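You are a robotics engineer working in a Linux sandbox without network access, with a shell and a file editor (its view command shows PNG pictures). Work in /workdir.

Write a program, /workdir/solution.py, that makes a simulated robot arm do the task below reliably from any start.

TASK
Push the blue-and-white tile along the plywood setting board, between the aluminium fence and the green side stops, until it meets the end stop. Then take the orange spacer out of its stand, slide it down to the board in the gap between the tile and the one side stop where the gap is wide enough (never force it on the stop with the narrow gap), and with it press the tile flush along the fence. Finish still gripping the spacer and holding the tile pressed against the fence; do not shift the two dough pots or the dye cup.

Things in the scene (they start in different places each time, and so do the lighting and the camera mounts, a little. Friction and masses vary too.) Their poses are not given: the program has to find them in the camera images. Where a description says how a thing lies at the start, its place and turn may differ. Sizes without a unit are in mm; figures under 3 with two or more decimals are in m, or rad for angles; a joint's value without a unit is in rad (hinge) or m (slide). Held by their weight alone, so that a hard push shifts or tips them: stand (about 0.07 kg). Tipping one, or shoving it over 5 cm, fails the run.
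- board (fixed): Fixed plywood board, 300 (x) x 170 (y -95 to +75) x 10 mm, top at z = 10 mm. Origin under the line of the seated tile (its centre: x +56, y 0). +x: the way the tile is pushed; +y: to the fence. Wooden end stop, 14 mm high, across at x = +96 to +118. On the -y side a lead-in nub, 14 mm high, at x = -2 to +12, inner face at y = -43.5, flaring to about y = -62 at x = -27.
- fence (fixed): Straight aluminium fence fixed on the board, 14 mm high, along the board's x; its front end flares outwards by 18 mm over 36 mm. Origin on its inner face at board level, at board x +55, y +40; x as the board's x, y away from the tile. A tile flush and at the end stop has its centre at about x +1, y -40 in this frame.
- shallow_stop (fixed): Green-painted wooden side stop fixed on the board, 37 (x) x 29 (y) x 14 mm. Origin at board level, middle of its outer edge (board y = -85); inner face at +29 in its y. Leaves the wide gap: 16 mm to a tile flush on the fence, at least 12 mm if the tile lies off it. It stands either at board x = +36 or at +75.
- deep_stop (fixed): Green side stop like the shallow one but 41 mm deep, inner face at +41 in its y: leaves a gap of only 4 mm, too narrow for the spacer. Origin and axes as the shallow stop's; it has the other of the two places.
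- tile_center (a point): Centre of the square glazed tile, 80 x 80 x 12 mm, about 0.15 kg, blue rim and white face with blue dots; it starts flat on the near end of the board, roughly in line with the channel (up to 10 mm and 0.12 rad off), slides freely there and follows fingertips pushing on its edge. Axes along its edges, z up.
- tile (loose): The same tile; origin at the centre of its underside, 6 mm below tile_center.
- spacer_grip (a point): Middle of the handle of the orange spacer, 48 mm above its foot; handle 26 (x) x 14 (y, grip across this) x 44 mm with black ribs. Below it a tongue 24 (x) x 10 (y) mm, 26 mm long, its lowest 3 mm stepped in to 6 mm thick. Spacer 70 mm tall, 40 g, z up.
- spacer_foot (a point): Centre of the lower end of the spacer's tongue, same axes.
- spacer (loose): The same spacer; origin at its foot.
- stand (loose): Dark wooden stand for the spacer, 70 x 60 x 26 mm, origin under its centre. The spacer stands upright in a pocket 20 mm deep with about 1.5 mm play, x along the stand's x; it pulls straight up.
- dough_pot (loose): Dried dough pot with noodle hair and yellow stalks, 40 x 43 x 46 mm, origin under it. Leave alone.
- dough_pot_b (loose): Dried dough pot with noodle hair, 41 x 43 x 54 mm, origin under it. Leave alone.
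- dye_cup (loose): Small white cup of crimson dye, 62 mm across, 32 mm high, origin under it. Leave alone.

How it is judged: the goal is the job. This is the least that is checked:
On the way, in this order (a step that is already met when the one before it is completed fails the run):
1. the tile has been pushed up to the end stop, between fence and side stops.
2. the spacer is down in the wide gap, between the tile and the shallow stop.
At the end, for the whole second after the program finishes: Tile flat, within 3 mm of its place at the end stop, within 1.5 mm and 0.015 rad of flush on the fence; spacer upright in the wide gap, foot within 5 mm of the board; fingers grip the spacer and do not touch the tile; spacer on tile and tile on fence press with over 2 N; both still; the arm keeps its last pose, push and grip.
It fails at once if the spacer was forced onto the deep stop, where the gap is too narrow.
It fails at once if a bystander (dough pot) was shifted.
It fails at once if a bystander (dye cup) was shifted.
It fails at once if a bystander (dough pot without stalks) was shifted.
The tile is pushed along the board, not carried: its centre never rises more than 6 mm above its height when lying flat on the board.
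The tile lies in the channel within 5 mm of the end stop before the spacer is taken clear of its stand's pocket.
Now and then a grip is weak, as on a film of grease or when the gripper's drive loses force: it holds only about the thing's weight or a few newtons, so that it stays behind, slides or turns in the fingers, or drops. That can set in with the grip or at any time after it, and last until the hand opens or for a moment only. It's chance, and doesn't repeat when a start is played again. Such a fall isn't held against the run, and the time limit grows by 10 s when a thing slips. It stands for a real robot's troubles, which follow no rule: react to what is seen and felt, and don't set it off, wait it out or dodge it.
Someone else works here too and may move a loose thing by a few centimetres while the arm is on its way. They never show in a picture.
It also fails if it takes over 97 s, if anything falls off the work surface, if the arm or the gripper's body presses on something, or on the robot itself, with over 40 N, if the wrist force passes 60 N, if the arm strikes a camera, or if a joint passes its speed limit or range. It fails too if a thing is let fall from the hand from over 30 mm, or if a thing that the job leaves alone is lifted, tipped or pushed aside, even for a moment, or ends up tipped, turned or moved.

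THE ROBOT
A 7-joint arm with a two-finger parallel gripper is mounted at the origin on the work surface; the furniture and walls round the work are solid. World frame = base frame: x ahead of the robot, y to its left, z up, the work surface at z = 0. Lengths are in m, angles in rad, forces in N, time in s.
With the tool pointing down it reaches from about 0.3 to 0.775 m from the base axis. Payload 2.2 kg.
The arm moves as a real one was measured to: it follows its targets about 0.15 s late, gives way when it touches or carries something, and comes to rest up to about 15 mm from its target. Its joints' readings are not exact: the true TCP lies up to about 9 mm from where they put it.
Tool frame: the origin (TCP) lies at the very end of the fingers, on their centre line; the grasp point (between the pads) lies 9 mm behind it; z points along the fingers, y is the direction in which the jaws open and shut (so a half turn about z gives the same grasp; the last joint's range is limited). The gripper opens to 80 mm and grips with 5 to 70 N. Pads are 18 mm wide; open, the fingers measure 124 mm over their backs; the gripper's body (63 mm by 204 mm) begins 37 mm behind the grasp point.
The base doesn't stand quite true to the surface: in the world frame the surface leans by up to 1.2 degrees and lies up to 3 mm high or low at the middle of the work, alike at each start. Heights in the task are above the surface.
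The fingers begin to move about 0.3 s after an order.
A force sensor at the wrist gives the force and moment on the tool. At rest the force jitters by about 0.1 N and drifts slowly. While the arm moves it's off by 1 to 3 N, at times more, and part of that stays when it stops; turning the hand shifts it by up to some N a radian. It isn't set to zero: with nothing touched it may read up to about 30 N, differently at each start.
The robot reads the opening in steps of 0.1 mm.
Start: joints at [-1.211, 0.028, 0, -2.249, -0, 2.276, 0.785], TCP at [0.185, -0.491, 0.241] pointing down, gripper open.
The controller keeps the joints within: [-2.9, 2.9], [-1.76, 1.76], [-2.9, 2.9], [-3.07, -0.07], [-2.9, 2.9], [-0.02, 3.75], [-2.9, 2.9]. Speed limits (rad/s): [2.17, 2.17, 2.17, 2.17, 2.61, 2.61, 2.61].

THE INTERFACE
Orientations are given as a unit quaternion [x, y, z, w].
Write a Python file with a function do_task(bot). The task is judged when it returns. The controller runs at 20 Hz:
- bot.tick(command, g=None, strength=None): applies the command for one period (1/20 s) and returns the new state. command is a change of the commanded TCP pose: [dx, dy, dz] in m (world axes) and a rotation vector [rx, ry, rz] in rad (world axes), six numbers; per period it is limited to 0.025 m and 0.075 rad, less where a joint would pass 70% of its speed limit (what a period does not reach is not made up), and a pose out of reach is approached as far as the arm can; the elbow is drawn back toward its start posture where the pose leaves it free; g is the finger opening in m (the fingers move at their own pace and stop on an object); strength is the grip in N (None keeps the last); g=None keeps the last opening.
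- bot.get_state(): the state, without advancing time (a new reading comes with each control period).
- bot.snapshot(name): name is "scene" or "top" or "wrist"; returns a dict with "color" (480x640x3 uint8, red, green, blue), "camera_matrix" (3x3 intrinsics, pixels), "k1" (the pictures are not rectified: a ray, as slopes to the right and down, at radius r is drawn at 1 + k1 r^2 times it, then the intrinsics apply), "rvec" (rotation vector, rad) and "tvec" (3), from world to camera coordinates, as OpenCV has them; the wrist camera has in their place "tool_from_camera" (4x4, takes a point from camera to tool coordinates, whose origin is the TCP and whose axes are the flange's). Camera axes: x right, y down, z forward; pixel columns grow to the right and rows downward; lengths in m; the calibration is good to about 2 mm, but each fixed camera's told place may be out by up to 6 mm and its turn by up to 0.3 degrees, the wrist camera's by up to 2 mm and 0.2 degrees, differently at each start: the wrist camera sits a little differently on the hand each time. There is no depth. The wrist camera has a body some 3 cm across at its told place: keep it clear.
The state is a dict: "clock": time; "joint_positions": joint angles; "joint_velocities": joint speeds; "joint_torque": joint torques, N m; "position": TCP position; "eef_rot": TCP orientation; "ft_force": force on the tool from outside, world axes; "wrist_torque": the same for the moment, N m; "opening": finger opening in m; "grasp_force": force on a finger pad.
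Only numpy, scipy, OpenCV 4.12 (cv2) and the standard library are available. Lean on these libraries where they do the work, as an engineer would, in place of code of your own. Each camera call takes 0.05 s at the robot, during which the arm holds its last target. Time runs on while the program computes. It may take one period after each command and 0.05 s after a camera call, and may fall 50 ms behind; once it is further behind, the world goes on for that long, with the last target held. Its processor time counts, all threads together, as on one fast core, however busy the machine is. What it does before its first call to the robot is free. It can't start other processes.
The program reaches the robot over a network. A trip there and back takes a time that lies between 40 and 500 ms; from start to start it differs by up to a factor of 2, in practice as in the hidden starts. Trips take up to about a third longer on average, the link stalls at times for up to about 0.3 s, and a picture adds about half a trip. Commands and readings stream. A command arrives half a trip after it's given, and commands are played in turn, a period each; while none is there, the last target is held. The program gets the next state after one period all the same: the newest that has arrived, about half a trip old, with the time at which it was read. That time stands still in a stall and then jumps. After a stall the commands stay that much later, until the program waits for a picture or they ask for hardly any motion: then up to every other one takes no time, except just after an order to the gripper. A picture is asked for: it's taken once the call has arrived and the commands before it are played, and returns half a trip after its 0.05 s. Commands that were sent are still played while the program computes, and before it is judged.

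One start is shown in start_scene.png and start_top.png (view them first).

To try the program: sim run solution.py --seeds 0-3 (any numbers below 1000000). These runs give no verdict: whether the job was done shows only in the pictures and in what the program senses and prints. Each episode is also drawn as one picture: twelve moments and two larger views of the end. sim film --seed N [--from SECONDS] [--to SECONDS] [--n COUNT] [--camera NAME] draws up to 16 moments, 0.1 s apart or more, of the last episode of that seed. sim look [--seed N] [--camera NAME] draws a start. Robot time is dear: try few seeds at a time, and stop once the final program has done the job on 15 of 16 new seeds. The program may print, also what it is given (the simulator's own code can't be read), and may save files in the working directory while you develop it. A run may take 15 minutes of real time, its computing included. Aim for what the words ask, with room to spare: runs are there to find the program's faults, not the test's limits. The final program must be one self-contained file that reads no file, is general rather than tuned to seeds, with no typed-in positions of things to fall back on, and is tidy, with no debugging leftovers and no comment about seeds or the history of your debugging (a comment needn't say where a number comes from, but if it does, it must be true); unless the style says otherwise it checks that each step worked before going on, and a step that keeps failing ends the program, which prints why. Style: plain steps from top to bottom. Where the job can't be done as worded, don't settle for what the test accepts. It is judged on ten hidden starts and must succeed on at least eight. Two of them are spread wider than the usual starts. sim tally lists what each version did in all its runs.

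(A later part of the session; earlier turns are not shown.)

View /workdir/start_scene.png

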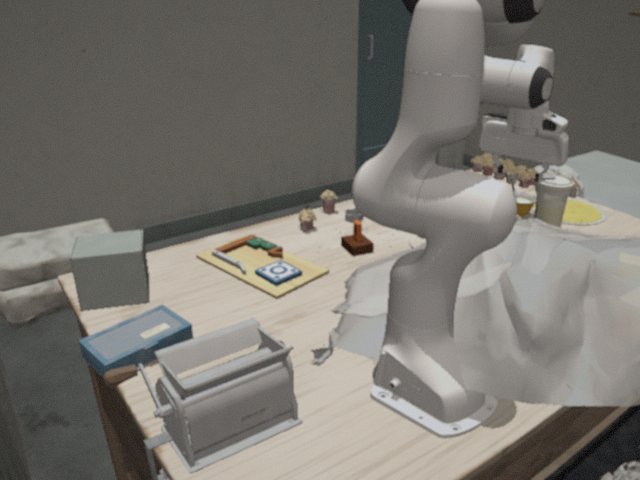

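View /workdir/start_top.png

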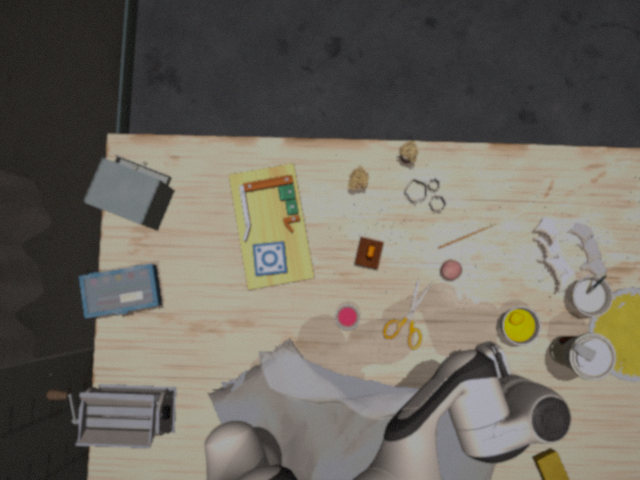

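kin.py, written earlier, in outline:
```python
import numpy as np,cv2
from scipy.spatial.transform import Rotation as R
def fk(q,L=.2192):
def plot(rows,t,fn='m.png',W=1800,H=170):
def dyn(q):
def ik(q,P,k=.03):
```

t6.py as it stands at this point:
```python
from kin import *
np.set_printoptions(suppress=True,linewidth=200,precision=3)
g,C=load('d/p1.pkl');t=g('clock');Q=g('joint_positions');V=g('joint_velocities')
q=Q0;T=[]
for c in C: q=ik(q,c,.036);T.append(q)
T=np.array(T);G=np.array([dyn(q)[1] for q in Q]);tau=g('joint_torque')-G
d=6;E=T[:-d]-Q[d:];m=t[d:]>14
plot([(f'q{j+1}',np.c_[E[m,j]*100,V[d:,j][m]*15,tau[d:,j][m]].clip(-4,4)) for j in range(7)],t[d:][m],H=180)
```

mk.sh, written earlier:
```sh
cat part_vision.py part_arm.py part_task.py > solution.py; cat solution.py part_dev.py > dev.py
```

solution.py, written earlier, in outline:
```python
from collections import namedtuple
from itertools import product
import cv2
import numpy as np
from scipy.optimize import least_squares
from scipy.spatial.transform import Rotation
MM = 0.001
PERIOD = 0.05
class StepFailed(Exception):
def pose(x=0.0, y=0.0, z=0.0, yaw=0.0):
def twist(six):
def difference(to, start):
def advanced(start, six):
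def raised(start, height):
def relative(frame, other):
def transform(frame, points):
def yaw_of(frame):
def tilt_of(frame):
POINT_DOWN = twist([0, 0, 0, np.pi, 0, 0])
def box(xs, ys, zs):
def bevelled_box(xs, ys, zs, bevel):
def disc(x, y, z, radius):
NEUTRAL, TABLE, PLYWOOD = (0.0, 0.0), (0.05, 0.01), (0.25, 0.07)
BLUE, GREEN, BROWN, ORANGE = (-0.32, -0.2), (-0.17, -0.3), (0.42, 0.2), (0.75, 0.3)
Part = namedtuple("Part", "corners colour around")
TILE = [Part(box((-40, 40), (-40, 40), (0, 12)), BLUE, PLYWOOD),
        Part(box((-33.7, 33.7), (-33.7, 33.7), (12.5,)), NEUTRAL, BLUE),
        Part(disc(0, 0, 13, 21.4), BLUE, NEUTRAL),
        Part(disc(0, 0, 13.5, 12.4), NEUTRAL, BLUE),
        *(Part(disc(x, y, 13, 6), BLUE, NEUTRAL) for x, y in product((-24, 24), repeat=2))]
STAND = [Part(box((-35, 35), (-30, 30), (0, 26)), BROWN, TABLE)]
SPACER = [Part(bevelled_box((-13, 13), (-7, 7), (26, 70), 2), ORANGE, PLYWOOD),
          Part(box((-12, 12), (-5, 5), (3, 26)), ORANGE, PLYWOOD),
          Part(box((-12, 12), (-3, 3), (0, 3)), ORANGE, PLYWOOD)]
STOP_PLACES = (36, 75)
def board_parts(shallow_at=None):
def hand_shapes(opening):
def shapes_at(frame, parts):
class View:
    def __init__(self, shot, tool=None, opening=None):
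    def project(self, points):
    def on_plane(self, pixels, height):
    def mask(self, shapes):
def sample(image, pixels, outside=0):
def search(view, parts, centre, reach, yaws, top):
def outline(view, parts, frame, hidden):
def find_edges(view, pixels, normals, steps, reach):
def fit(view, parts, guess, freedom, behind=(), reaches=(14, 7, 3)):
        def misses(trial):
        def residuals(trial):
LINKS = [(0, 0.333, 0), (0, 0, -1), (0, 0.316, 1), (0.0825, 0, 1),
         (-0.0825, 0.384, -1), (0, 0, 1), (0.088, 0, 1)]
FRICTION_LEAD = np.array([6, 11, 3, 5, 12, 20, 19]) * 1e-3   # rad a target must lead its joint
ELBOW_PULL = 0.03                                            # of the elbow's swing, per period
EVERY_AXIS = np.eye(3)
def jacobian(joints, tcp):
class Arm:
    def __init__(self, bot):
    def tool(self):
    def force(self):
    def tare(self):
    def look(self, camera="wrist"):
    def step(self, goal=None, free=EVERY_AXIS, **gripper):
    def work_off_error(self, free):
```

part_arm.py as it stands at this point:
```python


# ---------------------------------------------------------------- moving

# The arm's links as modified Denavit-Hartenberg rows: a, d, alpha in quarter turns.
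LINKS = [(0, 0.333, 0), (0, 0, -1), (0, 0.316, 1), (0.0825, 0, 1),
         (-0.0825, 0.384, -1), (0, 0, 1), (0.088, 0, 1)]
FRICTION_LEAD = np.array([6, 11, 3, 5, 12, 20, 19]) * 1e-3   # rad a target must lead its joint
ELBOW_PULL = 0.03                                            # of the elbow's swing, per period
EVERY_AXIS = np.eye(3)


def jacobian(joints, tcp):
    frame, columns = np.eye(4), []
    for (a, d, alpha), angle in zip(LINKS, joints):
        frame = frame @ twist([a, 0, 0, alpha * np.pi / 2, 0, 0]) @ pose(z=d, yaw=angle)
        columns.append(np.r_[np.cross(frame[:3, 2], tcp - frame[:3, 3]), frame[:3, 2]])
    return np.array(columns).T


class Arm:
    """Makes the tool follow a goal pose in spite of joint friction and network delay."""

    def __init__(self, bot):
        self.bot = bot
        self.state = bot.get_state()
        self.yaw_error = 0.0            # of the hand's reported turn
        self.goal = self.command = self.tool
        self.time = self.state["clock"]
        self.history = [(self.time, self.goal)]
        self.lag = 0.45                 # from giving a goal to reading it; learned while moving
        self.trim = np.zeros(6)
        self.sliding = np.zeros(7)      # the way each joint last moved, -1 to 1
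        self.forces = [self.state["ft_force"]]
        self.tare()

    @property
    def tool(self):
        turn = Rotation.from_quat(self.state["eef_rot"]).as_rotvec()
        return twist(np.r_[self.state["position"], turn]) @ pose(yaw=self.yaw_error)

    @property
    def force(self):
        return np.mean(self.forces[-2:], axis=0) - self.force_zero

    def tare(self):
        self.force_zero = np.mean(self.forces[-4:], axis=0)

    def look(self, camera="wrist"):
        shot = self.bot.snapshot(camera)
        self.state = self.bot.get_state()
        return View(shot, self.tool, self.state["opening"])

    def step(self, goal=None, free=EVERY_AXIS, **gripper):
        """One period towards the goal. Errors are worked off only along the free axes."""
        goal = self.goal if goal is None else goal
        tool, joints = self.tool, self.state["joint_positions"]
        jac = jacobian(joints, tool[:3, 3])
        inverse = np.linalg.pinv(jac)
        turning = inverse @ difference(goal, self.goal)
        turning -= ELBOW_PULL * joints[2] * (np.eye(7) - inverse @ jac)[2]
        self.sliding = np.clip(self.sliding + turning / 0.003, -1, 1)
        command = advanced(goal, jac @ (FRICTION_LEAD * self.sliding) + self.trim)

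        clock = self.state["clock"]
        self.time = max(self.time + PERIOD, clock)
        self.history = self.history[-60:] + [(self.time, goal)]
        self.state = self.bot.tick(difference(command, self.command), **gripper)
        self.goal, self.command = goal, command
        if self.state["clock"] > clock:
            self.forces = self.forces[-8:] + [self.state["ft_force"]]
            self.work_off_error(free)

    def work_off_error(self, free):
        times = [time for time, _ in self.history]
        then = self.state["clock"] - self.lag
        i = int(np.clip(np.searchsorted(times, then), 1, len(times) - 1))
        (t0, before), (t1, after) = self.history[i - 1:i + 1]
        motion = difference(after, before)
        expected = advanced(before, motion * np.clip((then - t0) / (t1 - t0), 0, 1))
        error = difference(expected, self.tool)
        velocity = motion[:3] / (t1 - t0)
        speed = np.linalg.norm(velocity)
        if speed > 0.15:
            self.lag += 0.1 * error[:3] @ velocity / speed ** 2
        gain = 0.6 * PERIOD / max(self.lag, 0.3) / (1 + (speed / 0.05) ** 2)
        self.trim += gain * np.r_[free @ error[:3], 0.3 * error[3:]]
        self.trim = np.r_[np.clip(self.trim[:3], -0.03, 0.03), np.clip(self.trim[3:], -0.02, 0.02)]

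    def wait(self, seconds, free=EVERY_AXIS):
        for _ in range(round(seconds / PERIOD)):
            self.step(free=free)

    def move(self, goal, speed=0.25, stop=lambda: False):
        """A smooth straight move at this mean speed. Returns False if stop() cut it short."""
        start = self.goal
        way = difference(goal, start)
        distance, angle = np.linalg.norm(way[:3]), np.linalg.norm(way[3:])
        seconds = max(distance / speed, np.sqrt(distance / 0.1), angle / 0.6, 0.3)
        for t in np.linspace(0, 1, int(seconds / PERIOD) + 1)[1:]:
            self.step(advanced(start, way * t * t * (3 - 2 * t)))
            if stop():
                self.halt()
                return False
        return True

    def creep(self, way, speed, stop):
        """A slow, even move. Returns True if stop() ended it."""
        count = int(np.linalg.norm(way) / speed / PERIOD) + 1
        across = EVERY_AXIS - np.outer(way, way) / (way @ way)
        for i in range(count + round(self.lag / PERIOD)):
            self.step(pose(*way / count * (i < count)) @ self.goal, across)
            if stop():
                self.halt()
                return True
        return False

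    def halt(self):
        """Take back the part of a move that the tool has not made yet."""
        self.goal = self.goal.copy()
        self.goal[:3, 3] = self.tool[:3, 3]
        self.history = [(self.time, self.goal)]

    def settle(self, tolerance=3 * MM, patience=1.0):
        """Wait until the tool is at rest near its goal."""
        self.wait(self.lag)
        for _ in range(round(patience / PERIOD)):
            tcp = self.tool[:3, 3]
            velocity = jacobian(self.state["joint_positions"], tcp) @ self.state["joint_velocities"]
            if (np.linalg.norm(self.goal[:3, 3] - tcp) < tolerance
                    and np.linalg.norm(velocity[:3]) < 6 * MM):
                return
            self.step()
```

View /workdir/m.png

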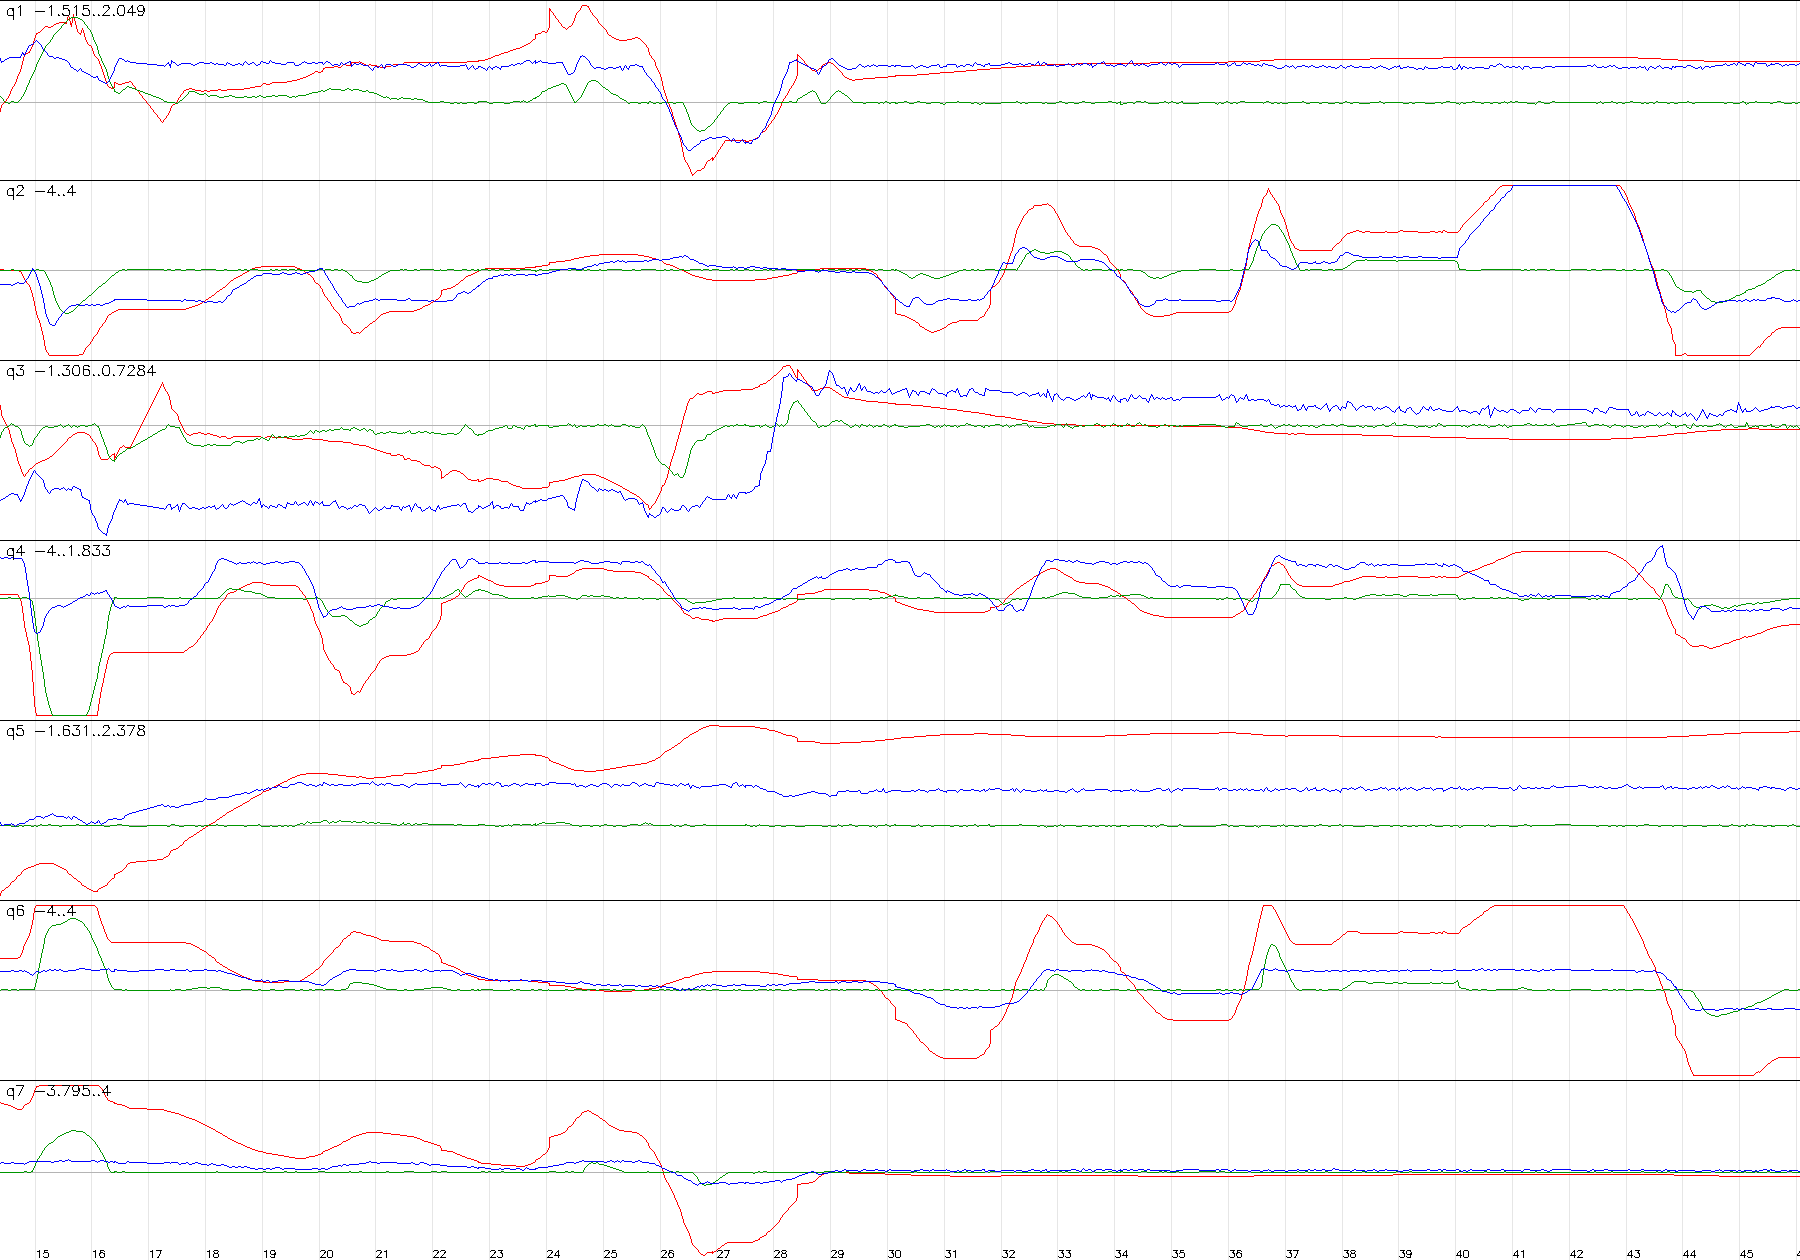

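```bash
cd /workdir; cat > t6.py <<'E'
from kin import *
from scipy.ndimage import median_filter
np.set_printoptions(suppress=True,linewidth=200,precision=2)
for fn in ('d/p1.pkl','d/r1518025.pkl'):
  g,C=load(fn);t=g('clock');Q=g('joint_positions');V=g('joint_velocities');n=len(t)
  ts=median_filter(t-np.arange(n)*.05,15,mode='nearest')+np.arange(n)*.05
  G=np.array([dyn(q)[1] for q in Q]);tau=g('joint_torque')-G;Js=[fk(q)[1] for q in Q];res=[]
  for k in (.03,.033,.036,.04):
   for dur in (0,1):
    q=Q0;T=[]
    for c,dt in zip(C,np.r_[.05,np.diff(ts)]): q=ik(q,c,k*(dt/.05 if dur else 1));T.append(q)
    T=np.array(T)
    for d in np.arange(.15,.5,.025):
        i=np.clip(np.searchsorted(ts,t-d),1,n-1);w=np.clip((t-d-(ts[i]-.05))/.05,0,1)[:,None]
        E=T[i-1]*(1-w)+T[i]*w-Q;A=[]
        for J,e,v in zip(Js,E,V):
            P,W=J[:3].T@J[:3],J[3:].T@J[3:]
            A.append(np.c_[P@e,W@e,np.diag(e),-P@v,-W@v,-np.diag(v),np.eye(7)])
        A=np.vstack(A);y=tau.ravel();wt=np.ones(len(y))
        for it in range(5):
            x=np.linalg.lstsq(A*wt[:,None],y*wt)[0];r=A@x-y;wt=1/np.sqrt(1+(r/.1)**2)
        res.append((abs(r).mean(),k,dur,d,x,np.median(abs(r.reshape(-1,7)),0)))
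  res.sort(key=lambda a:a[0])
  for r in res[:2]: print(r[:4],'\nK',r[4][:9],'\nD',r[4][9:18],'\nb',r[4][18:],r[5])
  for j in range(7): print(j+1,[np.median(tau[s*V[:,j]>.01,j]).round(2) for s in (1,-1)])
E
python3 t6.py
```

```text
(np.float64(0.17256597345789468), 0.04, 1, np.float64(0.35)) 
K [367.34  10.2   24.36  56.72  35.13  37.44  39.59  19.41  13.99] 
D [13.96  1.    7.7   7.81 11.19  8.34  6.53  1.43  2.03] 
b [ 0.32  0.29 -0.    0.09 -0.09  0.01  0.  ] [0.06 0.16 0.12 0.2  0.06 0.06 0.03]
(np.float64(0.17386898125850725), 0.04, 1, np.float64(0.37499999999999994)) 
K [380.53  10.77  24.31  56.75  34.64  35.63  40.36  19.05  13.57] 
D [5.94 0.98 6.5  6.96 9.66 7.14 5.46 0.98 1.64] 
b [ 0.32  0.31 -0.01  0.06 -0.11 -0.   -0.01] [0.06 0.16 0.11 0.21 0.06 0.05 0.03]
1 [np.float64(0.94), np.float64(-0.79)]
2 [np.float64(0.53), np.float64(-1.61)]
3 [np.float64(0.73), np.float64(-0.78)]
4 [np.float64(1.26), np.float64(-0.35)]
5 [np.float64(0.9), np.float64(-0.61)]
6 [np.float64(0.9), np.float64(-0.95)]
7 [np.float64(0.5), np.float64(-0.47)]
(np.float64(0.2528317853422907), 0.03, 0, np.float64(0.37499999999999994)) 
K [441.04   6.05  20.09  60.21 -17.9   39.19  -5.94  24.16   0.66] 
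D [24.79  0.88  5.46  9.72 -2.22  6.41 -4.72  1.9  -3.76] 
b [ 1.86  0.16 -0.23 -0.1   0.48  0.01 -0.32] [0.13 0.17 0.18 0.31 0.21 0.1  0.12]
(np.float64(0.2553693988951243), 0.03, 1, np.float64(0.37499999999999994)) 
K [443.72   7.37  14.6   59.88 -11.18  40.31  -7.    22.93   2.98] 
D [23.83  1.09  3.57  9.68 -1.74  6.67 -5.38  1.65 -2.96] 
b [ 1.2   0.25 -0.7  -0.11  0.59 -0.03 -0.3 ] [0.11 0.21 0.14 0.3  0.22 0.1  0.13]
1 [np.float64(0.89), np.float64(nan)]
2 [np.float64(0.68), np.float64(-1.57)]
3 [np.float64(0.68), np.float64(-0.87)]
4 [np.float64(1.16), np.float64(-0.44)]
5 [np.float64(0.96), np.float64(-0.57)]
6 [np.float64(0.84), np.float64(-1.02)]
7 [np.float64(0.52), np.float64(-0.49)]
numpy/_core/fromnumeric.py:3860: RuntimeWarning: Mean of empty slice.
  return _methods._mean(a, axis=axis, dtype=dtype,
numpy/_core/_methods.py:144: RuntimeWarning: invalid value encountered in scalar divide
  ret = ret.dtype.type(ret / rcount)
```

```bash
cd /workdir; cat > t6.py <<'E'
from kin import *
import sys
from scipy.ndimage import median_filter
from scipy.optimize import least_squares
from scipy.signal import lfilter
np.set_printoptions(suppress=True,linewidth=200,precision=3)
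for fn in sys.argv[1:]:
  g,C=load(fn);t=g('clock');Q=g('joint_positions');V=g('joint_velocities');n=len(t)
  ts=median_filter(t-np.arange(n)*.05,15,mode='nearest')+np.arange(n)*.05
  G=np.array([dyn(q)[1] for q in Q]);tau=g('joint_torque')-G;J=np.array([fk(q)[1] for q in Q])
  N=np.array([np.linalg.svd(j)[2][-1] for j in J]);P=J[:,:3].transpose(0,2,1)@J[:,:3];W=J[:,3:].transpose(0,2,1)@J[:,3:]
  q=Q0;T=[]
  for c,dt in zip(C,np.r_[.05,np.diff(ts)]): q=ik(q,c,.033*dt/.05);T.append(q)
  T=np.array(T);tt=np.arange(-1,t[-1],.005)
  TT=T[np.clip(np.searchsorted(ts,tt)-1,0,n-1)]
  mv=lambda A,v:np.einsum('nij,nj->ni',A,v);wt=1/(1+np.linalg.norm(V,axis=1)/.1)
  Pi=np.linalg.pinv(J)
  def res(x,w=True):
    a=np.exp(-.005/abs(x[19]));F=lfilter([1-a],[1,-a],TT-TT[0],axis=0)+TT[0]
    E=np.array([np.interp(t-x[18],tt,F[:,j]) for j in range(7)]).T-Q+Pi@x[22:28]*1e-3
    r=x[0]*mv(P,E)+x[1]*mv(W,E)+x[2:9]*E-x[9]*mv(P,V)-x[10]*mv(W,V)-x[11:18]*V+x[20]*G+x[21]*J[:,2]-tau
    u=N*np.array([40,30,50,25,35,25,10]);u/=np.linalg.norm(u,axis=1)[:,None];r=r-u*(u*r).sum(1)[:,None]
    return (r*wt[:,None]).ravel() if w else r
  x0=np.r_[750,15,40,30,50,25,35,25,10,37,2,4,6,5,5,3,2,1,.25,.03,0,0,np.zeros(6)]
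  x=least_squares(res,x0,loss='soft_l1',f_scale=.05,x_scale=np.abs(x0)+.1,diff_step=None).x
  print('K',x[:9],'\nD',x[9:18],'\n',x[18:],np.median(abs(res(x,0)),0))
  plot([(f'q{j+1}',np.c_[tau[:,j],tau[:,j]+res(x,0)[:,j]].clip(-4,4)) for j in range(7)],t,H=150)
E
python3 t6.py d/r1518025.pkl d/p1.pkl
```

View /workdir/m.png

```text
K [499.589   5.756  41.43   52.021  34.293  40.621  30.674  23.228  10.639] 
D [20.65   1.061  3.487  7.802  1.785  6.276  2.833  1.136 -1.153] 
 [ 0.326  0.041 -0.067  2.049  0.228  0.045  1.864 -0.36   1.634  6.875] [0.105 0.159 0.085 0.283 0.065 0.128 0.066]
K [434.967   8.879  51.712  58.557  59.224  29.171  31.612  18.393  13.472] 
D [ 7.016  0.462  9.301  9.399 17.02   6.528  1.479  0.639  1.949] 
 [ 0.27   0.074  0.035 -1.192  0.447 -0.078 -2.177  0.027  1.545 -1.148] [0.113 0.105 0.083 0.212 0.037 0.066 0.033]
```

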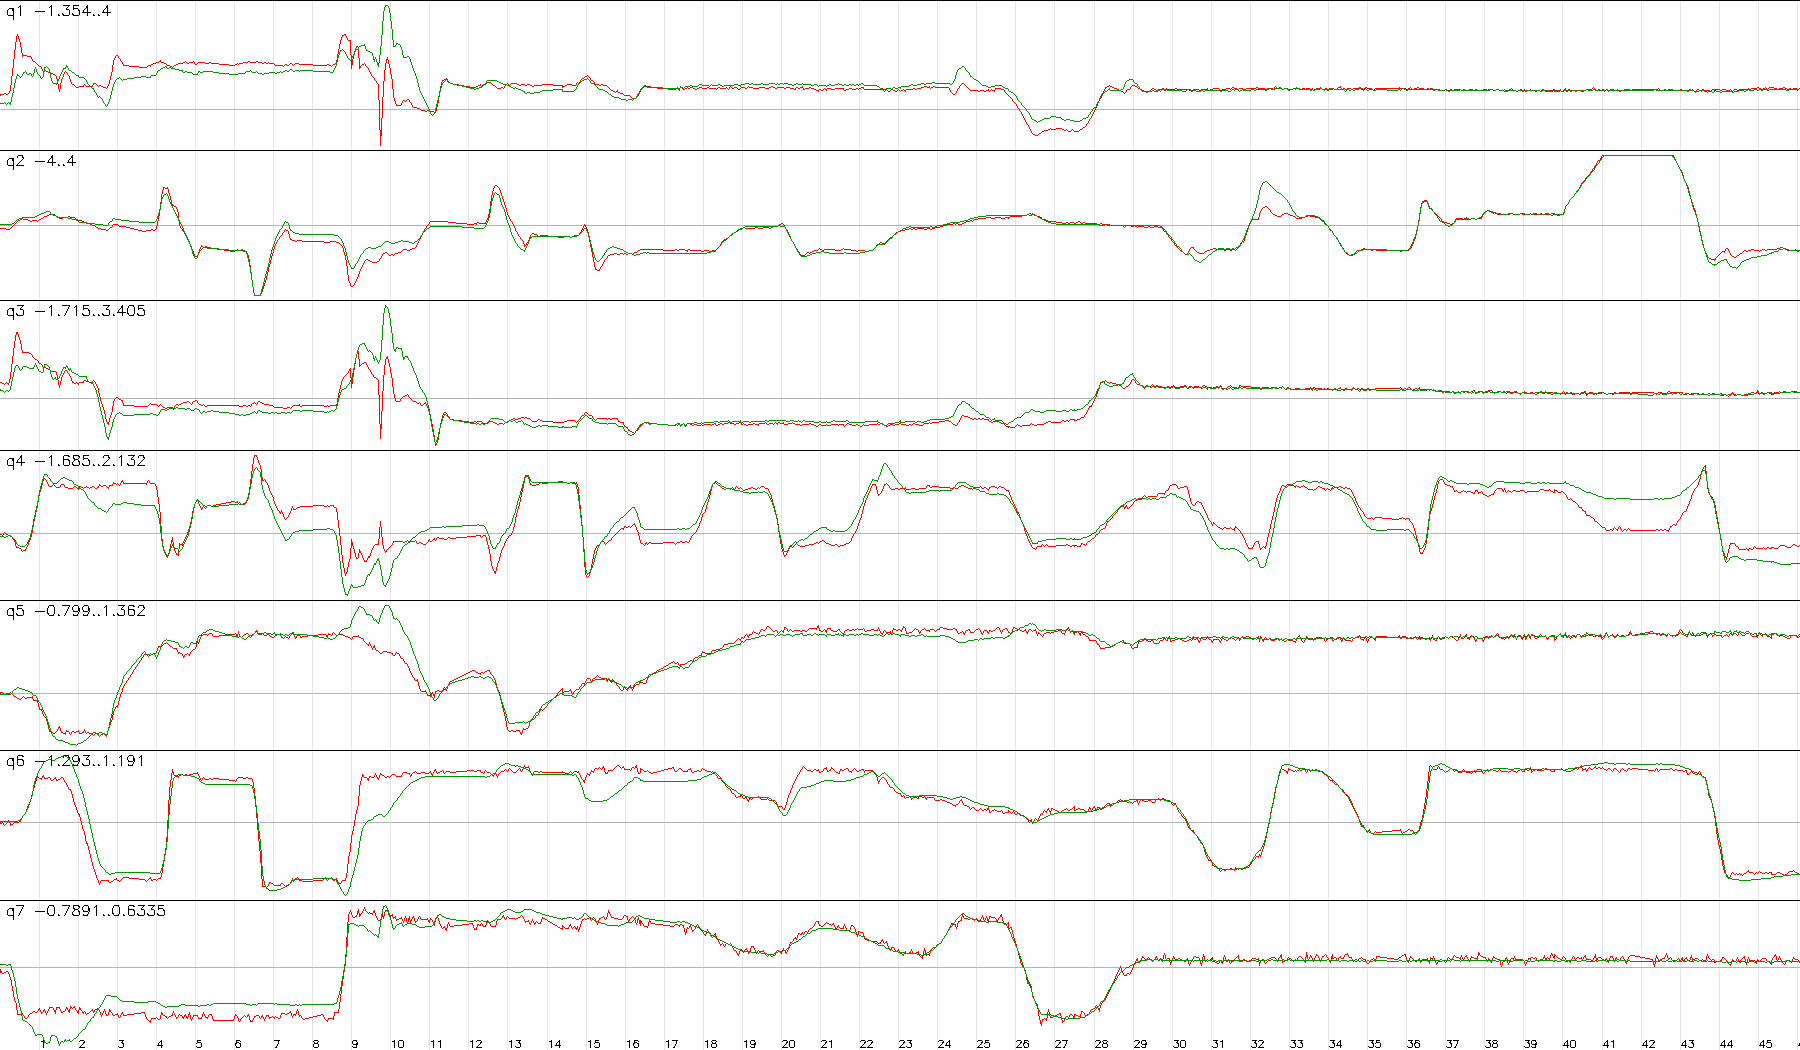

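```bash
cd /workdir; python3 - <<'E'
s=open('t6.py').read()
s=s.replace("  Pi=np.linalg.pinv(J)\n","  Pi=np.linalg.pinv(J);J0=np.array([fk(q,0)[1] for q in Q])\n")
s=s.replace("    r=x[0]*mv","    JL=(J0+(J-J0)*x[28]/.2192)[:,:3];P=JL.transpose(0,2,1)@JL\n    r=x[29:36]+x[0]*mv").replace("np.zeros(6)]","np.zeros(6),.107,np.zeros(7)]")
open('t6.py','w').write(s)
E
python3 t6.py d/r1518025.pkl d/p1.pkl
```

```text
K [727.308  15.515  29.273  29.329  29.362  28.562  28.318  24.858   8.786] 
D [30.627  1.778  1.413  6.554  0.059  5.232  2.017  1.738 -0.097] 
 [ 0.326  0.048  0.004  0.301  0.161  0.866 -0.754  2.363  1.138 13.345  0.112 -0.401  0.387 -0.427 -0.127  0.161 -0.047  0.26 ] [0.059 0.08  0.067 0.061 0.042 0.029 0.027]
K [713.277  15.645  44.35   30.274  50.745  27.735  34.581  25.031   9.721] 
D [28.498  1.834  8.731  6.649  7.097  5.379  3.56   1.645  1.183] 
 [ 0.287  0.063 -0.027  2.959  1.218  0.361 -0.938 -1.012  0.431 -1.427  0.11  -0.124  0.613  0.025 -0.753  0.032 -0.259 -0.128] [0.029 0.046 0.027 0.05  0.02  0.021 0.022]
```

```bash
cd /workdir; cat > t7.py <<'E'
from kin import *
import sys,warnings;warnings.simplefilter('ignore')
from scipy.ndimage import median_filter
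np.set_printoptions(suppress=True,linewidth=200,precision=2,legacy='1.25')
KQ=np.array([40,30,50,25,35,25,10.]);KX=np.array([750]*3+[15]*3)
for fn in sys.argv[1:]:
  g,C=load(fn);t=g('clock');Q=g('joint_positions');V=g('joint_velocities');n=len(t)
  G=np.array([dyn(q)[1] for q in Q]);tau=g('joint_torque')-G;print(fn,Q[0]*1000,tau[0])
  last=-9
  for i in range(12,n):
    if abs(C[i-5]-C[i-10]).max()<.002 and abs(V[i,[1,3,5]]).max()<.02 and t[i]-last>1.5:
        last=t[i];e=ik(Q[i],C[i-7],0)-Q[i];J=fk(Q[i],.107)[1];u=(J.T*KX)@J@e+KQ*e
        print(round(t[i],1),'Ke',u[[1,3,5]],'tau',tau[i,[1,3,5]],'diff',(tau[i]-u)[[1,3,5,6]],g('position')[i])
E
python3 t7.py d/p1.pkl d/r1518025.pkl
```

```text
d/p1.pkl [-1211.11    30.14     0.11 -2248.24    -0.    2276.37   785.41] [ 0.54 -0.21  0.56 -0.04 -0.01 -0.01 -0.05]
2.9 Ke [-0.31  1.54 -1.04] tau [ 0.02  1.38 -1.04] diff [ 0.34 -0.15  0.   -0.07] [ 0.52 -0.36  0.2 ]
5.2 Ke [-1.65  0.9   0.83] tau [-1.29  0.73  0.79] diff [ 0.36 -0.16 -0.04 -0.18] [ 0.52 -0.36  0.11]
7.4 Ke [-1.16  0.69 -1.09] tau [-0.81  0.58 -1.09] diff [ 0.35 -0.12  0.01 -0.12] [ 0.52 -0.36  0.2 ]
11.2 Ke [-0.29 -0.14  0.91] tau [ 0.22 -0.2   0.94] diff [ 0.5  -0.06  0.02 -0.15] [0.5  0.08 0.17]
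13.6 Ke [-1.13  1.48  0.99] tau [-0.6   1.34  0.87] diff [ 0.54 -0.14 -0.11 -0.14] [0.49 0.08 0.09]
16.4 Ke [-2.04 -0.17  0.99] tau [-1.42 -0.22  0.88] diff [ 0.63 -0.05 -0.11 -0.16] [0.38 0.11 0.06]
17.9 Ke [-1.93  0.16  0.97] tau [-1.45  0.24  0.9 ] diff [ 0.49  0.08 -0.06 -0.11] [0.38 0.11 0.06]
19.4 Ke [-0.61  1.17  0.44] tau [-0.19  1.22  0.44] diff [ 0.42  0.05 -0.   -0.15] [0.39 0.11 0.06]
21.1 Ke [-1.94 -0.43  0.96] tau [-1.37 -0.27  0.96] diff [ 0.56  0.16 -0.   -0.1 ] [0.37 0.11 0.06]
22.9 Ke [-1.25  1.99  0.73] tau [-0.58  1.2   0.61] diff [ 0.67 -0.79 -0.13 -0.14] [0.38 0.11 0.06]
24.8 Ke [-0.25  1.49  0.33] tau [0.24 1.21 0.22] diff [ 0.49 -0.28 -0.11 -0.2 ] [0.38 0.12 0.06]
26.9 Ke [-0.2  -0.59  0.19] tau [ 0.22 -0.37  0.25] diff [ 0.42  0.22  0.06 -0.07] [0.38 0.1  0.06]
28.8 Ke [-0.51  0.83  0.4 ] tau [-0.01  0.75  0.36] diff [ 0.51 -0.08 -0.04 -0.17] [0.38 0.11 0.06]
31.0 Ke [-2.34  0.46 -0.66] tau [-1.38  0.2  -0.77] diff [ 0.96 -0.26 -0.12 -0.06] [0.38 0.11 0.07]
33.4 Ke [0.08 1.22 0.95] tau [0.41 1.3  0.93] diff [ 0.33  0.08 -0.02 -0.12] [0.38 0.11 0.05]
34.9 Ke [-2.17  0.65  0.02] tau [-1.36  0.56 -0.05] diff [ 0.81 -0.09 -0.07 -0.1 ] [0.38 0.11 0.05]
37.2 Ke [-0.11  1.2   0.95] tau [0.15 1.15 0.9 ] diff [ 0.26 -0.05 -0.05 -0.12] [0.38 0.11 0.03]
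40.1 Ke [0.73 0.93 0.93] tau [1.01 1.07 0.92] diff [ 0.28  0.14 -0.01 -0.17] [0.38 0.11 0.02]
41.6 Ke [ 4.01 -0.05  0.93] tau [4.36 0.11 0.91] diff [ 0.35  0.17 -0.02 -0.19] [0.38 0.11 0.02]
45.7 Ke [-1.93 -0.46 -0.88] tau [-1.33 -0.33 -0.94] diff [ 0.6   0.12 -0.06 -0.16] [0.39 0.11 0.06]
d/r1518025.pkl [-1211.1     30.14     0.1  -2248.24    -0.01  2276.38   785.4 ] [ 0.58 -0.22  0.51 -0.01 -0.03  0.   -0.06]
9.4 Ke [-1.41  0.52 -0.38] tau [-1.56  1.09 -0.33] diff [-0.15  0.57  0.05 -0.25] [0.42 0.07 0.05]
10.9 Ke [0.49 0.95 0.86] tau [0.58 1.04 0.84] diff [ 0.08  0.09 -0.01 -0.26] [0.42 0.08 0.02]
16.4 Ke [-0.57  1.71 -0.98] tau [-0.25  1.65 -1.01] diff [ 0.32 -0.06 -0.03 -0.12] [0.57 0.12 0.12]
```

```bash
cd /workdir; python3 - <<'E'
s=open('part_arm.py').read()
a=s.index("FRICTION_LEAD =");b=s.index("class Arm")
s=s[:a]+'''# The arm acts as springs and dampers in its joints and at its flange, with dry joint friction.
JOINT_SPRING, FLANGE_SPRING = np.diag([40, 30, 50, 25, 35, 25, 10]), np.diag([750] * 3 + [15] * 3)
JOINT_DAMPER, FLANGE_DAMPER = np.diag([4, 6, 5, 5, 3, 2, 1]), np.diag([37] * 3 + [2] * 3)
JOINT_FRICTION = np.array([0.7, 0.9, 0.65, 0.7, 0.6, 0.8, 0.42])     # N m
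ELBOW_PULL = 0.033      # share of the elbow's swing that the controller takes back each period
EVERY_AXIS = np.eye(3)


def jacobians(joints):
    """The Jacobians of the TCP and of the flange."""
    frames = [np.eye(4)]
    for (a, d, alpha), angle in zip(LINKS, joints):
        frames.append(frames[-1] @ twist([a, 0, 0, alpha * np.pi / 2, 0, 0]) @ pose(z=d, yaw=angle))
    axes, origins = np.array(frames)[1:, :3, 2], np.array(frames)[1:, :3, 3]
    return [np.hstack([np.cross(axes, origins[-1] + length * axes[-1] - origins), axes]).T
            for length in (0.219, 0.107)]


'''+s[b:]
a=s.index("        tool, joints = self.tool");b=s.index("        clock = self.state")
s=s[:a]+"        command = advanced(goal, self.lead(difference(goal, self.goal)) + self.trim)\n"+s[b:]
s=s.replace("    def work_off_error(self, free):\n",'''    def lead(self, motion):
        """How far the command must run ahead to make this motion against friction and damping."""
        joints = self.state["joint_positions"]
        tcp, flange = jacobians(joints)
        inverse = np.linalg.pinv(tcp)
        turning = inverse @ motion - ELBOW_PULL * joints[2] * (np.eye(7) - inverse @ tcp)[2]
        self.sliding = np.clip(self.sliding + turning / P_S + P_K * inverse @ self.error, -1, 1)
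        damper = JOINT_DAMPER + flange.T @ FLANGE_DAMPER @ flange
        spring = JOINT_SPRING + flange.T @ FLANGE_SPRING @ flange
        torque = JOINT_FRICTION * self.sliding + P_D * damper @ turning / PERIOD
        torque += P_M * (0.1 * np.eye(7) + 7 * flange[:3].T @ flange[:3]) @ inverse @ (motion - self.motion) / PERIOD ** 2
        self.motion = motion
        return tcp @ np.linalg.solve(spring, torque)

    def work_off_error(self, free):
''')
s=s.replace("        self.trim = np.zeros(6)\n","        self.trim, self.error, self.motion = np.zeros((3, 6))\n")
s=s.replace("gain = 0.6 *","gain = P_G *").replace("        self.trim += gain * np.r_[free @ error[:3], 0.3 * error[3:]]\n","        self.error = gain * np.r_[free @ error[:3], P_R * error[3:]]\n        self.trim += self.error\n")
s=s.replace('jacobian(self.state["joint_positions"], tcp)','jacobians(self.state["joint_positions"])[0]').replace("t * t * (3 - 2 * t)","PROF(t)")
s+="P_S,P_K,P_D,P_M,P_G,P_R=.002,300,1,1,.4,.3\nPROF=lambda t:t**3*(10-15*t+6*t*t)\n"
open('part_arm.py','w').write(s)
E
sh mk.sh; cat > asim.py <<'E'
import os;os.environ['OPENBLAS_NUM_THREADS']='1'
import kin,numpy as np,solution as S,sys
from solution import *
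from multiprocessing import Pool
np.set_printoptions(suppress=True,linewidth=200,precision=1)
class Bot:
    def __init__(s,seed):
        r=np.random.default_rng(seed);s.q=kin.Q0.copy();s.v=np.zeros(7);s.qt=s.q.copy();s.qf=s.q.copy();s.C=kin.fk(s.q)[0];s.t=0
        s.F=np.array([.86,1.08,.77,.81,.76,.93,.49])*r.uniform(.9,1.12,7);s.b=np.array([.3,.4,.3,-.4,-.15,.05,0])*r.uniform(.3,1.3,7)
        s.buf=[s.read()]*int(r.integers(4,10));s.out=s.buf[0]
    def read(s):
        T=kin.fk(s.q)[0];return dict(clock=s.t,joint_positions=s.q.copy(),joint_velocities=s.v.copy(),position=T[:3,3],eef_rot=Rotation.from_matrix(T[:3,:3]).as_quat(),ft_force=np.zeros(3),opening=.08,grasp_force=0)
    def get_state(s): return s.out
    def tick(s,c,**k):
        c=np.array(c);s.mx=max(getattr(s,'mx',0),np.linalg.norm(c[:3])/.025,np.linalg.norm(c[3:])/.075)
        s.C=advanced(s.C,c);s.qt=kin.ik(s.qt,s.C,.036);M=kin.dyn(s.q)[0];J=kin.fk(s.q,.107)[1]
        K=JOINT_SPRING+J.T@FLANGE_SPRING@J;D=JOINT_DAMPER+J.T@FLANGE_DAMPER@J;h=.01;A=M+h*D
        for i in range(5):
            s.qf+=(s.qt-s.qf)*.25;p=M@s.v+h*(K@(s.qf-s.q)+s.b);v=s.v
            for it in range(8):
                for j in range(7):
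                    u=p[j]-A[j]@v+A[j,j]*v[j];f=h*s.F[j];v[j]=(u-min(max(u,-f),f))/A[j,j]
            s.q=s.q+h*v
        s.t+=.05;s.buf.append(s.read());s.out=s.buf.pop(0);s.tr.append(s.out['position']);return s.out
def run(a):
    seed,par=a
    for k,v in par.items(): setattr(S,k,v)
    b=Bot(seed);b.tr=[];arm=Arm(b);r=np.random.default_rng(seed+99);B=pose(r.uniform(.48,.6),r.uniform(-.1,.13),.01,r.uniform(-.3,.3));o=[]
    at=lambda x,y,z:B@pose(x*MM,y*MM,z*MM)@POINT_DOWN
    def tr():
        x=transform(np.linalg.inv(B),b.tr)/MM;b.tr=[];return x
    arm.move(at(-25,0,170));arm.settle(.01);arm.move(at(-140,8,40));arm.settle();o.append(40-tr()[:,2].min())
    arm.move(at(-140,8,6),.03);arm.settle(.0015);x=tr();o+=[6-x[:,2].min(),abs(x[-15:,0]+140).max()]
    arm.move(at(-90,0,6),.025);arm.move(at(0,4,6),.04);arm.creep(B[:3,0]*.01,.01,lambda:False);x=tr();o+=[6-x[:,2].min(),x[:,2].max()-6,abs(x[-1,1]-4)]
    arm.move(at(20,0,110));arm.move(at(-50,-300,120));arm.settle(.01);arm.move(at(-40,-300,80));arm.settle();arm.move(at(-38,-301,35),.04);arm.settle(.001,1.5);x=tr();o+=list(abs(x[-1]-(-38,-301,35)))
    arm.move(at(-38,-301,65),.03);o.append(abs(tr()[:,:2]-(-38,-301)).max())
    arm.move(at(-38,-301,100));arm.move(at(50,-48,95));arm.move(at(50,-48,60));arm.settle();o.append(60-tr()[30:,2].min())
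    y=-48+r.uniform(-3,3);arm.move(at(52,y,55));arm.settle(.0008,2);tr();arm.creep(np.array([0,0,-.018]),.012,lambda:False);x=tr();o+=[abs(x[:,1]-y).max(),abs(x[:,0]-52).max(),abs(difference(arm.tool,arm.goal)[3:]).max()*100,b.t,b.mx]
    return o
if __name__=='__main__':
    base=dict(P_S=.002,P_K=300,P_D=1,P_M=1,P_G=.4,P_R=.3);base.update(eval(sys.argv[1]))
    print('over1 over2 xdesc pushlo pushhi pushy gx gy gz lift over3 insy insx rot T mx')
    with Pool(4) as p:
        for d in eval(sys.argv[2]):
            o=np.array(p.map(run,[(s,dict(base,**d)) for s in range(12)]));print(d,'\n  ',o.mean(0),'\n  ',o.max(0))
E
time python3 asim.py "{}" "[{},dict(P_M=0),dict(P_M=0,P_D=0),dict(P_M=0,P_D=.5),dict(P_K=0),dict(P_K=800),dict(P_G=.25,P_K=600),dict(P_G=.6),dict(P_R=0),dict(P_S=.0007),dict(P_M=.7)]"
```

```text
over1 over2 xdesc pushlo pushhi pushy gx gy gz lift over3 insy insx rot T mx
{} 
   [-0.7  0.4  1.8  0.7  1.7  0.2  0.4  0.8  0.3  2.8  2.1  0.6  0.8  0.4 27.1  0.9] 
   [ 0.3  1.8  3.3  1.2  2.6  0.3  0.7  1.4  0.5  3.3  3.6  1.   1.1  0.7 29.   0.9]
{'P_M': 0} 
   [ 1.7  1.6  1.3  1.2  2.5  0.2  0.4  0.2  0.7  2.1  8.   0.5  0.8  0.6 27.5  0.9] 
   [ 4.2  2.7  3.   2.1  3.3  0.5  1.   0.6  1.2  2.8  9.   1.   1.1  0.9 29.3  0.9]
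{'P_M': 0, 'P_D': 0} 
   [-0.1  0.4  1.4  1.3  2.   0.2  0.6  0.3  0.5  3.1  4.3  0.4  0.7  0.4 26.8  0.9] 
   [ 2.1  2.2  2.1  2.   3.7  0.4  1.   0.5  0.8  3.7  5.1  0.6  1.8  0.9 29.   0.9]
{'P_M': 0, 'P_D': 0.5} 
   [ 0.6  0.4  1.1  1.1  1.9  0.2  0.6  0.3  0.5  2.7  5.7  0.5  0.9  0.5 27.3  0.9] 
   [ 2.5  2.5  1.8  2.1  3.4  0.4  0.9  0.5  0.9  3.   6.8  0.7  2.2  0.9 29.   0.9]
{'P_K': 0} 
   [ 0.6  0.8  2.3  1.9  3.1  0.1  0.6  0.7  0.3  3.1  2.1  0.6  1.7  0.5 27.8  0.9] 
   [ 3.8  5.8  5.9  5.8  8.2  0.3  1.2  1.8  0.5  3.5  3.6  1.   3.5  1.  29.2  0.9]
{'P_K': 800} 
   [-0.5  0.4  1.6  0.6  1.7  0.1  0.3  0.8  0.3  2.6  2.1  0.6  0.7  0.3 27.1  0.9] 
   [ 0.4  1.   2.2  0.9  2.6  0.3  0.7  1.   0.5  3.3  3.5  1.   1.2  0.8 28.7  0.9]
{'P_G': 0.25, 'P_K': 600} 
   [-1.4  0.4  1.6  0.7  1.2  0.3  0.6  0.7  0.5  2.4  2.   0.6  1.   0.4 26.3  0.9] 
   [-0.2  1.2  2.4  1.2  1.7  0.6  1.   1.   0.7  2.9  3.   1.1  1.6  0.8 28.4  0.9]
{'P_G': 0.6} 
   [-0.5 -0.1  2.2  1.1  1.9  0.1  0.4  0.6  0.3  2.4  2.3  0.7  1.5  0.4 27.6  0.9] 
   [ 0.5  2.7  4.1  2.4  3.   0.3  0.7  1.   0.5  3.1  4.2  1.2  3.1  0.7 29.1  0.9]
{'P_R': 0} 
   [-0.7  0.4  1.8  0.8  1.7  0.2  0.3  0.8  0.3  2.7  2.1  0.6  0.7  0.3 27.2  0.9] 
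   [ 0.4  1.5  2.6  1.6  2.9  0.5  0.6  1.3  0.6  3.2  3.6  0.8  1.1  0.5 29.   0.9]
{'P_S': 0.0007} 
   [ 1.3 -0.1  1.8  0.7  1.5  0.1  0.3  0.8  0.3  2.6  2.1  0.6  0.7  0.4 27.3  0.9] 
   [ 2.9  1.5  2.5  1.5  2.1  0.3  0.7  1.3  0.6  3.   2.7  0.8  1.   0.7 28.9  0.9]
{'P_M': 0.7} 
   [-0.1  0.6  1.8  0.9  2.1  0.2  0.5  0.6  0.4  2.6  3.8  0.5  0.7  0.4 27.2  0.9] 
   [ 1.1  2.   3.   1.7  3.   0.3  0.9  1.   0.7  3.2  5.2  0.8  1.4  0.8 28.8  0.9]

real	0m34.238s
user	2m11.065s
sys	0m0.124s
```

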